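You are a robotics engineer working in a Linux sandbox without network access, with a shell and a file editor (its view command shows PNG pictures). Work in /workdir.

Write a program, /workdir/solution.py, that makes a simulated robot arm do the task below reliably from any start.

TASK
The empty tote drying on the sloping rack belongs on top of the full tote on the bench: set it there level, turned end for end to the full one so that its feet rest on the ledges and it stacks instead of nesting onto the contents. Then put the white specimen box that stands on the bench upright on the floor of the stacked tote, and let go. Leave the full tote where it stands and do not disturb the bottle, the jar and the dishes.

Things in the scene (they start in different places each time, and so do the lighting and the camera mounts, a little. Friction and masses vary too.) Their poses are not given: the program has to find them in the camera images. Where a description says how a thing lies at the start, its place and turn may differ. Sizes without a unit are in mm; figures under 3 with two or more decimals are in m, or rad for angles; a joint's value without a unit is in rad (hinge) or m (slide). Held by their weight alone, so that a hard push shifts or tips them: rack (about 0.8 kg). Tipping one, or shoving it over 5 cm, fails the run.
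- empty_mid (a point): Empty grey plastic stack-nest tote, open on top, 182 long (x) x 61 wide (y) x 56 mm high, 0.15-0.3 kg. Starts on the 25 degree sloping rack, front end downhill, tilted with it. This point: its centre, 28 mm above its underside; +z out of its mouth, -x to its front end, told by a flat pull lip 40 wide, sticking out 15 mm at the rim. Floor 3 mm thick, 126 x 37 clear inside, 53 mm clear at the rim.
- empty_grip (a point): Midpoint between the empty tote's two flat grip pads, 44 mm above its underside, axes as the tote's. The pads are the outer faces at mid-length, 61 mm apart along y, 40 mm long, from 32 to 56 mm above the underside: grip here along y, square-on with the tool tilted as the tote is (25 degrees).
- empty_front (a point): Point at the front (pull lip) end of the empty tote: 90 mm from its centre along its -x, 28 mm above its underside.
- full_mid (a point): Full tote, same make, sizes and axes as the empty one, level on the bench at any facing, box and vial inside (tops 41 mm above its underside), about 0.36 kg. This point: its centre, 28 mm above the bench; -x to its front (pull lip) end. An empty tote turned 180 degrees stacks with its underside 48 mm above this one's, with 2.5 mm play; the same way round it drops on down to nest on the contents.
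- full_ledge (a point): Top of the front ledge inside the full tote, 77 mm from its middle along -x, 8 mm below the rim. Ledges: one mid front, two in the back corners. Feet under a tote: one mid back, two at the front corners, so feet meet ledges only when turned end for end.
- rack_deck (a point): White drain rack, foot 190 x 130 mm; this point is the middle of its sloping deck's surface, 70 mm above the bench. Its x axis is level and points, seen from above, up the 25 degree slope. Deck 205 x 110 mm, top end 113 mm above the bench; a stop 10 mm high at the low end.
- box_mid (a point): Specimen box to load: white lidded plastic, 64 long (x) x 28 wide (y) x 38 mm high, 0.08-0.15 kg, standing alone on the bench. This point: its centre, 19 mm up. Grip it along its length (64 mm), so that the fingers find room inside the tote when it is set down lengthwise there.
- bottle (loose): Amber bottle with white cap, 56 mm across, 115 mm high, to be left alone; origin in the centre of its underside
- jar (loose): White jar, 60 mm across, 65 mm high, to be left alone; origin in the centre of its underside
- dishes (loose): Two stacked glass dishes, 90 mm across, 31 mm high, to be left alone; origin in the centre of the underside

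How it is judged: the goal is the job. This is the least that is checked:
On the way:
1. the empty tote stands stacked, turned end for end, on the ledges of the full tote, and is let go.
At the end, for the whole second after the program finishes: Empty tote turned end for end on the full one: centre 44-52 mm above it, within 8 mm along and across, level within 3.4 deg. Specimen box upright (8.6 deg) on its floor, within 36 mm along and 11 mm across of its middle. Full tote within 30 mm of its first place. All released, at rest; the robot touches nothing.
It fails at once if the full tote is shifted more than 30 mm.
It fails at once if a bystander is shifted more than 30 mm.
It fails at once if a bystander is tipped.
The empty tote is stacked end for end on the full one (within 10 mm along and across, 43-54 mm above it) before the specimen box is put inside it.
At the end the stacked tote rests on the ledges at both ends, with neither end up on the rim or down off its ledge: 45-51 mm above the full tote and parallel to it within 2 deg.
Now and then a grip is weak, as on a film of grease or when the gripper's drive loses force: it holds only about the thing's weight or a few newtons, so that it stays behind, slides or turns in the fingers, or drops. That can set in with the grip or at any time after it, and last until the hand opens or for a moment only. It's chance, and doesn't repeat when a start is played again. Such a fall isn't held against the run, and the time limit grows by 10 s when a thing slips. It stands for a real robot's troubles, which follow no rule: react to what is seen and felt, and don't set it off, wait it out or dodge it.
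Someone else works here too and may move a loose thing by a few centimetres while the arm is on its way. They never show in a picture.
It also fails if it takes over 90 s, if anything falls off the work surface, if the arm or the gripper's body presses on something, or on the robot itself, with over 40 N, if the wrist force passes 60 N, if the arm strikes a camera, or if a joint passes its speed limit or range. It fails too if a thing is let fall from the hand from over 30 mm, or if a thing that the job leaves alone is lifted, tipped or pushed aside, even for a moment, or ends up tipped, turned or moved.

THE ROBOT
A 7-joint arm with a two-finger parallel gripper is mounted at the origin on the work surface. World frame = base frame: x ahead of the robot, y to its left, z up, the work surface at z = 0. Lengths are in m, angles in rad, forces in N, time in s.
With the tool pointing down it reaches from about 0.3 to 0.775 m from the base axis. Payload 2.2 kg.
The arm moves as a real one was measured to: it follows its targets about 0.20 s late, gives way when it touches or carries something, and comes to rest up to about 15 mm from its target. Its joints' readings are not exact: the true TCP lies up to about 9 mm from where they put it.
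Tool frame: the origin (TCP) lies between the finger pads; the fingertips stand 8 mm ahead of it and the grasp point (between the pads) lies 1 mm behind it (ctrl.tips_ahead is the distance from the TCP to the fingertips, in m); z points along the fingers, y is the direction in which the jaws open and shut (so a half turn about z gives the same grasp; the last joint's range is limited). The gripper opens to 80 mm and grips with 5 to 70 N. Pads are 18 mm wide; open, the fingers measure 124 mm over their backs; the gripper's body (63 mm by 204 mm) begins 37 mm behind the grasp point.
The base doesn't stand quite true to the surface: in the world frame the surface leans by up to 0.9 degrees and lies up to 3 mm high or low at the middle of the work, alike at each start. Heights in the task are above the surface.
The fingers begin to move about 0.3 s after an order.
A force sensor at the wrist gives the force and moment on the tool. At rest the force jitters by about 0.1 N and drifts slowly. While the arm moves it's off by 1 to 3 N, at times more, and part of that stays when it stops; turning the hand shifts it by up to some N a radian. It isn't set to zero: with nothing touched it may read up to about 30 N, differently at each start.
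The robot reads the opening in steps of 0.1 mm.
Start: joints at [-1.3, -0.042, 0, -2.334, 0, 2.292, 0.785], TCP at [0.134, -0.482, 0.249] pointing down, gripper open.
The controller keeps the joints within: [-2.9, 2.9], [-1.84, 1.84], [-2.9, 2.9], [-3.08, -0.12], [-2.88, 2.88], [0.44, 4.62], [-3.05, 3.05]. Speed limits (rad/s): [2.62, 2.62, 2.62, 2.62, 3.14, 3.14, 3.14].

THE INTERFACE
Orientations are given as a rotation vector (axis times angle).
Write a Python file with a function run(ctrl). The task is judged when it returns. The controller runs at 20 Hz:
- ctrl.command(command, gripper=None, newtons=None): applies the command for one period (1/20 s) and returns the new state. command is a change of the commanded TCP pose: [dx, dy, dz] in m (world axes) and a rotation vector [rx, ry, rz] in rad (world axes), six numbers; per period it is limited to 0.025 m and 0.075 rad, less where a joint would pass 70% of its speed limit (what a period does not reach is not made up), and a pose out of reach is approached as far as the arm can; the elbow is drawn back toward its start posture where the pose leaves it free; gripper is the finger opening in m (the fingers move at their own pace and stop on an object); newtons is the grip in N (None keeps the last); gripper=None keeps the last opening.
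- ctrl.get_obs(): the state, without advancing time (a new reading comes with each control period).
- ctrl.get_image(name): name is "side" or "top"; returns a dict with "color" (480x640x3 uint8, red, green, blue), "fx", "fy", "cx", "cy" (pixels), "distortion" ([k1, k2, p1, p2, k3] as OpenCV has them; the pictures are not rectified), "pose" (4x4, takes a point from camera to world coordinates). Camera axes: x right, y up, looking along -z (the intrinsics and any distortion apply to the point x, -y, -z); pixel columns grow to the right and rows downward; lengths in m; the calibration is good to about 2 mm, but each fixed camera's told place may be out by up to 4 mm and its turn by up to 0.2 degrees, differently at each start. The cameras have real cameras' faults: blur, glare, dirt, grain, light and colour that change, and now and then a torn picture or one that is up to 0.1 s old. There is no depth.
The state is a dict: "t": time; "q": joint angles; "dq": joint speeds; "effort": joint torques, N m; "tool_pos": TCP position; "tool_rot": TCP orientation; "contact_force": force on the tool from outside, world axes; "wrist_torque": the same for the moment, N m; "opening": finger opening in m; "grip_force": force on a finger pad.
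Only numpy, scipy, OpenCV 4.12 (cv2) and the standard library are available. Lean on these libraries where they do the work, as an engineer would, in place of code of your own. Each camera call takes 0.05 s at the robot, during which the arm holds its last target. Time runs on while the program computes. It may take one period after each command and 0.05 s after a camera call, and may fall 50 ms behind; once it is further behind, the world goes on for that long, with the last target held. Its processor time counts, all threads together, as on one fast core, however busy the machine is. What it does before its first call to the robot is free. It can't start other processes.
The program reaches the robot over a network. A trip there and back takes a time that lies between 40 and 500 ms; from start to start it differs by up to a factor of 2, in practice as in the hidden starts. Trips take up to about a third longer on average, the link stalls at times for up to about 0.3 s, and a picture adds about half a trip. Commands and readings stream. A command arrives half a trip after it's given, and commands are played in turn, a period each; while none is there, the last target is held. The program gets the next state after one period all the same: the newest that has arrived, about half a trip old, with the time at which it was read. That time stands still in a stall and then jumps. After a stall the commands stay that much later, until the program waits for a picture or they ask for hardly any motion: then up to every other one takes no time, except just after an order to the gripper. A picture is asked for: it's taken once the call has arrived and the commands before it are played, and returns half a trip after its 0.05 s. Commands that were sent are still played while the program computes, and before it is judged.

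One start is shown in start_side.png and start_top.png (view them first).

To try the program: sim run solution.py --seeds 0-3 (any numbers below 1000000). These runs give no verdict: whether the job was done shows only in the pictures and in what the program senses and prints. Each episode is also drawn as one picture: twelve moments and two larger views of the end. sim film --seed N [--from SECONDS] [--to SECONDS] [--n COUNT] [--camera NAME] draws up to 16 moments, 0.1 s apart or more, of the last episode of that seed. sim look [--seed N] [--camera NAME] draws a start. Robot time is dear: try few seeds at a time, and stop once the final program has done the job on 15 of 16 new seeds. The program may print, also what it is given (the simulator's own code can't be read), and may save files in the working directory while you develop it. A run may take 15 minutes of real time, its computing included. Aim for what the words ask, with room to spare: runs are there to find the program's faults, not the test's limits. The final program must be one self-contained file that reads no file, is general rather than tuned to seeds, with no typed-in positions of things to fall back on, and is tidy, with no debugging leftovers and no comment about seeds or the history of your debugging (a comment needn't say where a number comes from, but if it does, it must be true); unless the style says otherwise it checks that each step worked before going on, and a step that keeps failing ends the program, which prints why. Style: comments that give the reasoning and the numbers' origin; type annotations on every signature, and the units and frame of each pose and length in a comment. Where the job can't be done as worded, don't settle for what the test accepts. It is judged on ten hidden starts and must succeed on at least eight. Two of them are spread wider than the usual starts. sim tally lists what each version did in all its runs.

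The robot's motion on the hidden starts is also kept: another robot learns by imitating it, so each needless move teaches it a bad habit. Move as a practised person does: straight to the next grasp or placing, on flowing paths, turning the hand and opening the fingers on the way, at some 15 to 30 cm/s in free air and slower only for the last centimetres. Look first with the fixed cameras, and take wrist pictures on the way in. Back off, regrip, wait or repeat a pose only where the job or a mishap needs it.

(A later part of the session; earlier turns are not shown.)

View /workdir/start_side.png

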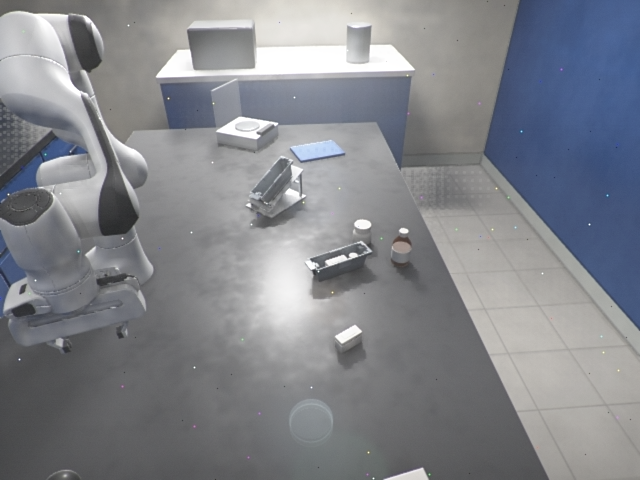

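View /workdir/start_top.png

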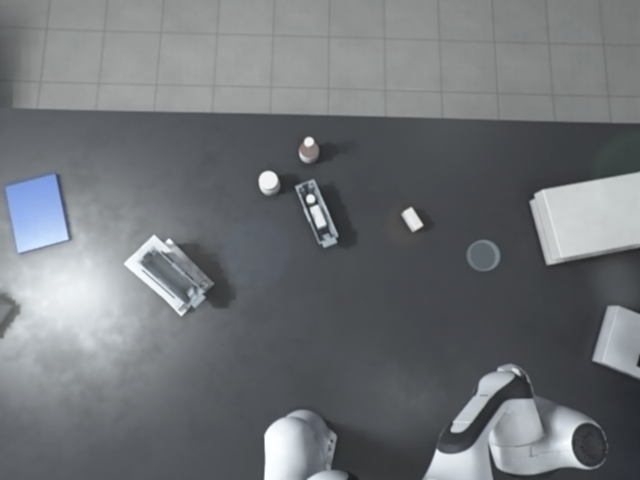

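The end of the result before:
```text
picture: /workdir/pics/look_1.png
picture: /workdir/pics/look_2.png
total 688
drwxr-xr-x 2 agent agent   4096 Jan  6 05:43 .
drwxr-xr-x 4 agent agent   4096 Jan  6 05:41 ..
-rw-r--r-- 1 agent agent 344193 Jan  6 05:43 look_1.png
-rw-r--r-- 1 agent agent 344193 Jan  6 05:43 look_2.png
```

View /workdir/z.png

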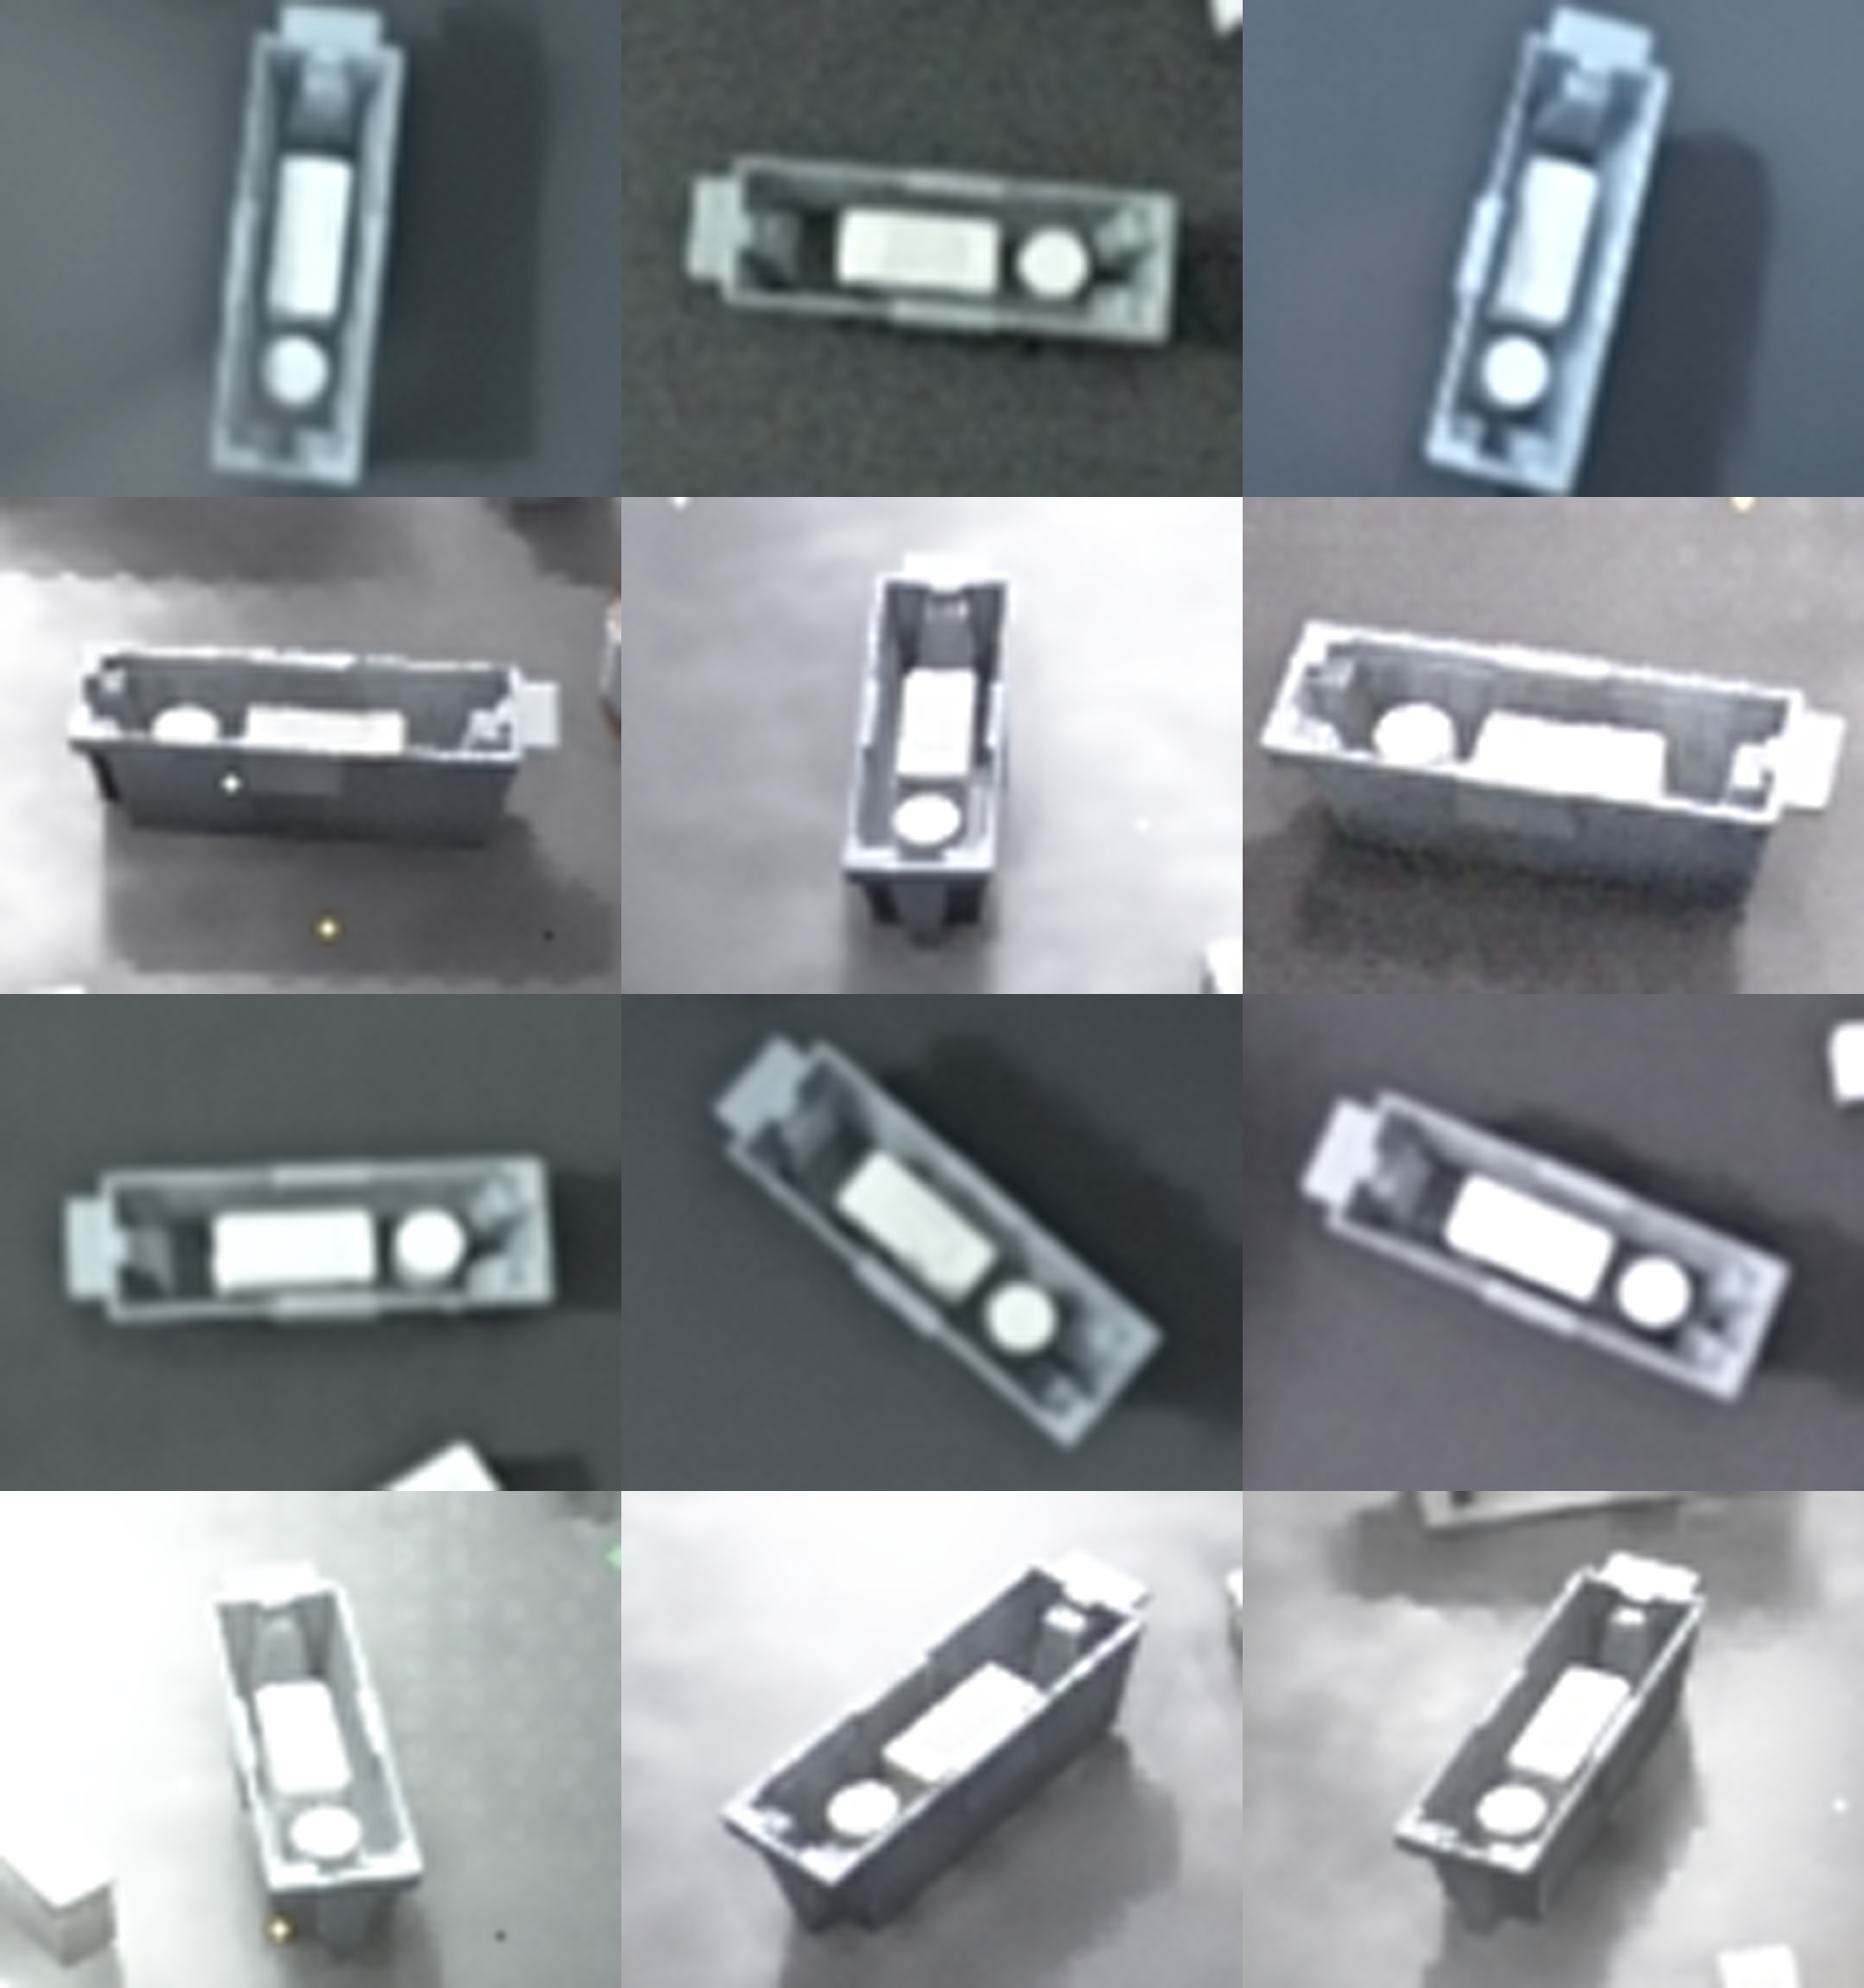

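```bash
cd /workdir; cat > vis0.py <<'E'
import numpy as np, cv2, pickle, time
from scipy.spatial import ConvexHull
from scipy.spatial.transform import Rotation as Ro
cv2.setNumThreads(1)
def pose(p=(0,0,0),r=(0,0,0)):
    T=np.eye(4);T[:3,:3]=cv2.Rodrigues(np.array(r,float))[0];T[:3,3]=p;return T
def apply(T,P): return P@T[:3,:3].T+T[:3,3]
class View:
    def __init__(s,im):
        s.K=np.array([[im['fx'],0,im['cx']],[0,im['fy'],im['cy']],[0,0,1]])
        mx,my=cv2.initUndistortRectifyMap(s.K,np.array(im['distortion']),None,s.K,(640,480),cv2.CV_32FC1)
        s.color=cv2.remap(im['color'],mx,my,cv2.INTER_CUBIC)
        s.grey=cv2.remap(im['color'].mean(2).astype(np.float32),mx,my,cv2.INTER_CUBIC)
        s.T=im['pose']@np.diag([1,-1,-1,1.]); s.W=np.linalg.inv(s.T)
    def project(s,P):
        c=apply(s.W,P)@s.K.T; return c[...,:2]/c[...,2:]
    def back(s,uv,z):
        d=s.T[:3,:3]@np.linalg.solve(s.K,[uv[0],uv[1],1]); return s.T[:3,3]+d*(z-s.T[2,3])/d[2]
def block(x,y,z,x2=None,y2=None):
    return np.array([(a,b,z[0]) for a in x for b in y]+[(a,b,z[1]) for a in (x2 or x) for b in (y2 or y)],float)
def rnd(r,z,c=(0,0),r2=None,n=12):
    a=np.arange(n)*2*np.pi/n
    return np.vstack([np.c_[c[0]+q*np.cos(a),c[1]+q*np.sin(a),np.full(n,h)] for q,h in((r,z[0]),(r2 or r,z[1]))])
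def load(s): 
    d=pickle.load(open(f'/workdir/data/s{s}.pkl','rb'))['im']; return [View(i) for n,i in d]
E
python3 -c "
from vis0 import *
v=load(0)
cv2.imwrite('z.png',cv2.resize(v[0].color[200:300,170:270,::-1],None,fx=10,fy=10,interpolation=cv2.INTER_CUBIC))"
```

View /workdir/z.png

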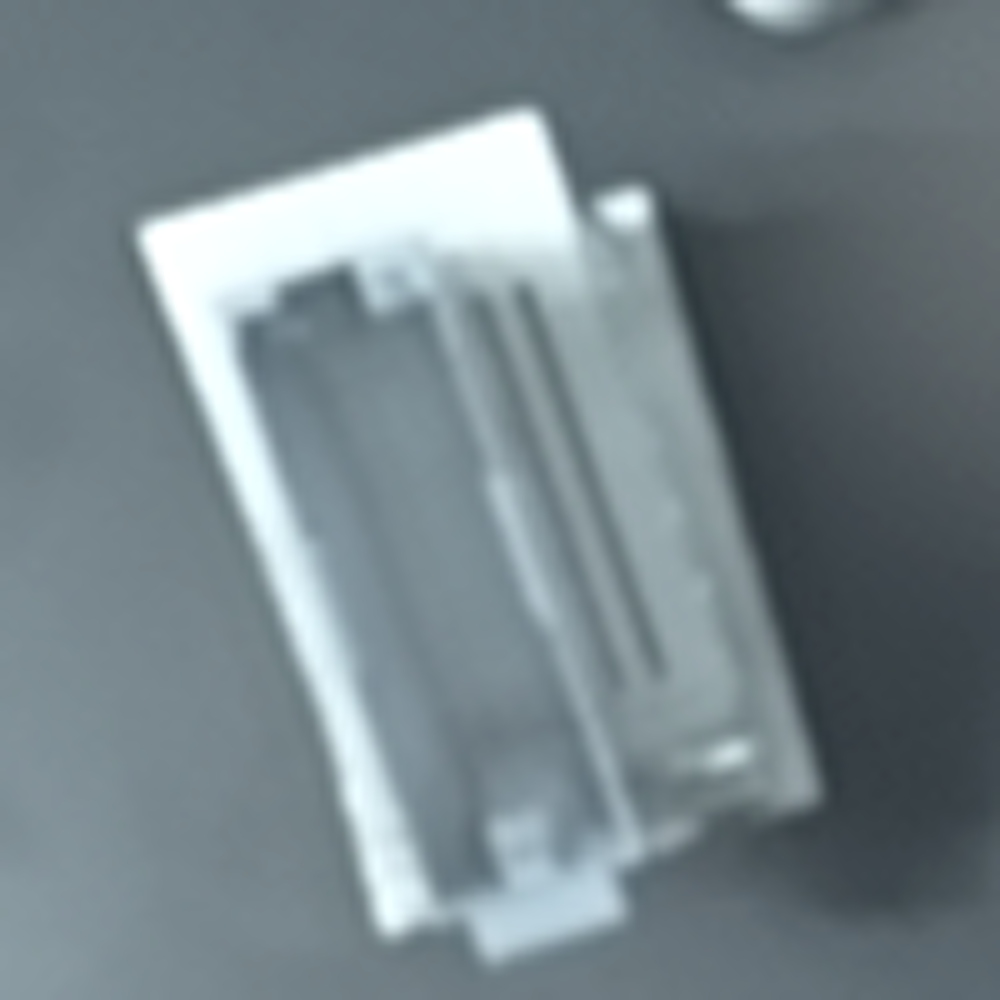

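```bash
cd /workdir; python3 -c "
from vis0 import *
v=load(0)[0]
print(v.back((210.7,257),.117), v.back((224.5,292.5),.073),v.back((200.5,227.5),.155), v.back((184,222.5),.113),v.back((223.5,210),.113))"
cat > ex1.py <<'E'
import pickle,numpy as np
from scipy.spatial.transform import Rotation as Ro
def run(ctrl):
    o=ctrl.get_obs(); L=[];I=[]
    S=dict(p=o['tool_pos'].copy(),R=Ro.from_rotvec(o['tool_rot']),g=0.08,n=40)
    def step(p,R):
        o=ctrl.command(np.r_[p-S['p'],(R*S['R'].inv()).as_rotvec()],S['g'],S['n']);S['p']=p;S['R']=R
        L.append((p,R.as_rotvec(),o));return o
    def go(p,R,T,w=20):
        p=np.array(p);p0,R0=S['p'],S['R'];r=(R*R0.inv()).as_rotvec();n=int(T*20)
        for k in range(1,n+1):
            u=k/n;s=u*u*(3-2*u);step(p0+(p-p0)*s,Ro.from_rotvec(r*s)*R0)
        for k in range(w):o=step(p,R)
        o=ctrl.get_obs()
        print(round(o['t'],2),((o['tool_pos']-p)*1e3).round(1),np.degrees((Ro.from_rotvec(o['tool_rot'])*R.inv()).as_rotvec()).round(2),o['contact_force'].round(1),o['opening'],o['q'].round(2))
    def pic():
        I.append((ctrl.get_image('top'),ctrl.get_image('side'),ctrl.get_obs()))
        pickle.dump((L,I),open('/workdir/data/ex1.pkl','wb'))
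    def D(y,p=0,r=0): return Ro.from_euler('ZYX',[y,p,180+r],degrees=True)
    pic()
    go([.45,-.3,.2],D(-60),2);pic()
    go([.5,-.1,.2],D(0),2);pic()
    go([.55,.1,.22],D(50),2);pic()
    R=D(YAW,-25);z=R.apply([0,0,1]);g=np.array(C)+z*.012
    go(g-z*.07,R,2);pic()
    go(g-z*.02,R,1);pic()
    e=g-z*.02-ctrl.get_obs()['tool_pos']
    go(g+e,R,1);pic()
    S['g']=0.0;go(g+e,R,.5);pic()
    go(g-z*.08,R,1);pic()
    go([.5,0,.2],D(0),2);pic()
    go([.5,-.1,.2],D(-90),2.5);pic()
    go([.45,-.5,.45],D(-90,0),3);pic()
    go([.45,-.6,.55],D(-45,0),2);pic()
    go([.45,-.6,.55],D(0,0,0),2);pic()
    go([.45,-.65,.6],D(0,0,-50),2);pic()
    go([.45,-.65,.65],D(0,0,-90),2);pic()
    go([.45,-.65,.65],D(0,0,-120),2);pic()
E
```

```text
[0.5170274  0.24737903 0.117     ] [0.4253305  0.21704572 0.073     ] [0.58955492 0.26744155 0.155     ] [0.61283786 0.32484095 0.113     ] [0.64706844 0.21848608 0.113     ]
```

```bash
cd /workdir; sed -i 's/^def run/YAW=17;C=[.517,.2474,.117]\ndef run/' ex1.py; sim run ex1.py --seeds 0; python3 -c "
import pickle,cv2,numpy as np
L,I=pickle.load(open('data/ex1.pkl','rb'))
for k in range(2):
  J=[i[k]['color'][:,:,::-1] for i in I[1:]];J+=[J[0]*0]*(16-len(J))
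  cv2.imwrite(f'z{k}.png',np.vstack([np.hstack(J[i*4:i*4+4]) for i in range(4)]))"
```

View /workdir/z0.png

View /workdir/z1.png

```text
seed 0: ran (56.5 s)
  peaks (forces smoothed over 0.04 s; joint_speed as a share of its limit): {'wrist_N': 4.55, 'joint_speed': 0.4}
  printed:
    3.45 [-5.3  5.2 -0.1] [0.84 0.2  0.31] [  4.7  10.  -16.5] 0.080055 [-0.79  0.14  0.21 -2.25 -0.03  2.37  1.26]
    6.99 [ 3.8  0.4 -4.4] [ 0.36  1.15 -0.81] [  3.2   9.4 -16.4] 0.080055 [-0.4   0.1   0.21 -2.32 -0.03  2.39  0.62]
    10.53 [-3.8  0.6 -1.3] [ 0.52 -0.63 -1.05] [  3.2   7.6 -16.4] 0.080055 [-0.01  0.15  0.19 -2.18 -0.03  2.34  0.13]
    14.07 [ 1.4 -2.1  0.8] [-0.89  0.73  0.2 ] [  3.2   8.7 -17.1] 0.080055 [ 0.57  0.17 -0.16 -2.48 -0.37  3.06  1.26]
    16.62 [-5.1 -3.1  0.4] [-0.45  0.97 -0.28] [  3.2   8.6 -17.1] 0.080055 [ 0.62  0.32 -0.21 -2.43 -0.31  3.16  1.23]
    19.15 [-4.5 -5.4  0.9] [-0.59  0.93 -0.31] [  3.4   8.4 -17. ] 0.080055 [ 0.63  0.4  -0.21 -2.38 -0.19  3.18  1.14]
    21.23 [-4.  -5.   1.1] [-0.52  0.96 -0.3 ] [  1.4   7.6 -16. ] 0.06075 [ 0.64  0.4  -0.21 -2.38 -0.13  3.18  1.09]
    23.73 [ 3.9  1.3 -8.8] [-0.5   0.07  0.4 ] [  3.1   8.4 -19.1] 0.06075 [ 0.81  0.18 -0.37 -2.5  -0.18  3.09  1.12]
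    27.64 [-4.4 -0.2 -5.6] [-0.88 -0.29 -0.2 ] [  3.1   9.2 -18.6] 0.06075 [ 0.25  0.04 -0.25 -2.4  -0.01  2.45  0.8 ]
    31.82 [-6.2 -0.2 -5.4] [-0.81  0.06  1.32] [  5.6   9.9 -18.4] 0.06075 [-0.04  0.07 -0.16 -2.37 -0.01  2.43  2.14]
    36.58 [-1.3  3.7 -8. ] [-0.38  0.69 -0.43] [  5.3  10.1 -18.6] 0.06075 [-0.7   0.38 -0.17 -1.26  0.05  1.63  1.5 ]
    40.25 [-25.5  43.1 -39.5] [-0.65 -1.65 -2.01] [  4.2  10.1 -18.4] 0.06075 [-0.93  0.72  0.   -0.52  0.01  1.26  0.69]
    43.83 [-29.3  43.5 -40.1] [ 0.45 -2.01 -2.03] [  3.3   9.2 -18.5] 0.06075 [-0.96  0.72  0.06 -0.52 -0.01  1.25 -0.09]
    47.42 [-26.8  40.1 -43.6] [ 1.88 -1.83  0.85] [  3.3   9.  -18.9] 0.06075 [-0.77  0.23 -0.13 -1.46 -0.61  2.32  0.17]
    51.0 [-24.4  38.3 -44.5] [ 1.53 -0.92  2.34] [  3.3   8.1 -19.2] 0.06075 [-0.67  0.16 -0.24 -1.61 -1.76  2.51  1.1 ]
    54.58 [-30.4  41.8 -42.4] [2.21 0.12 1.96] [  3.2   7.8 -18.6] 0.06075 [-0.66  0.19 -0.2  -1.75 -2.43  2.07  1.63]
seed 0 drawn, picture: /workdir/pics/film_27_0.png
1 run
```

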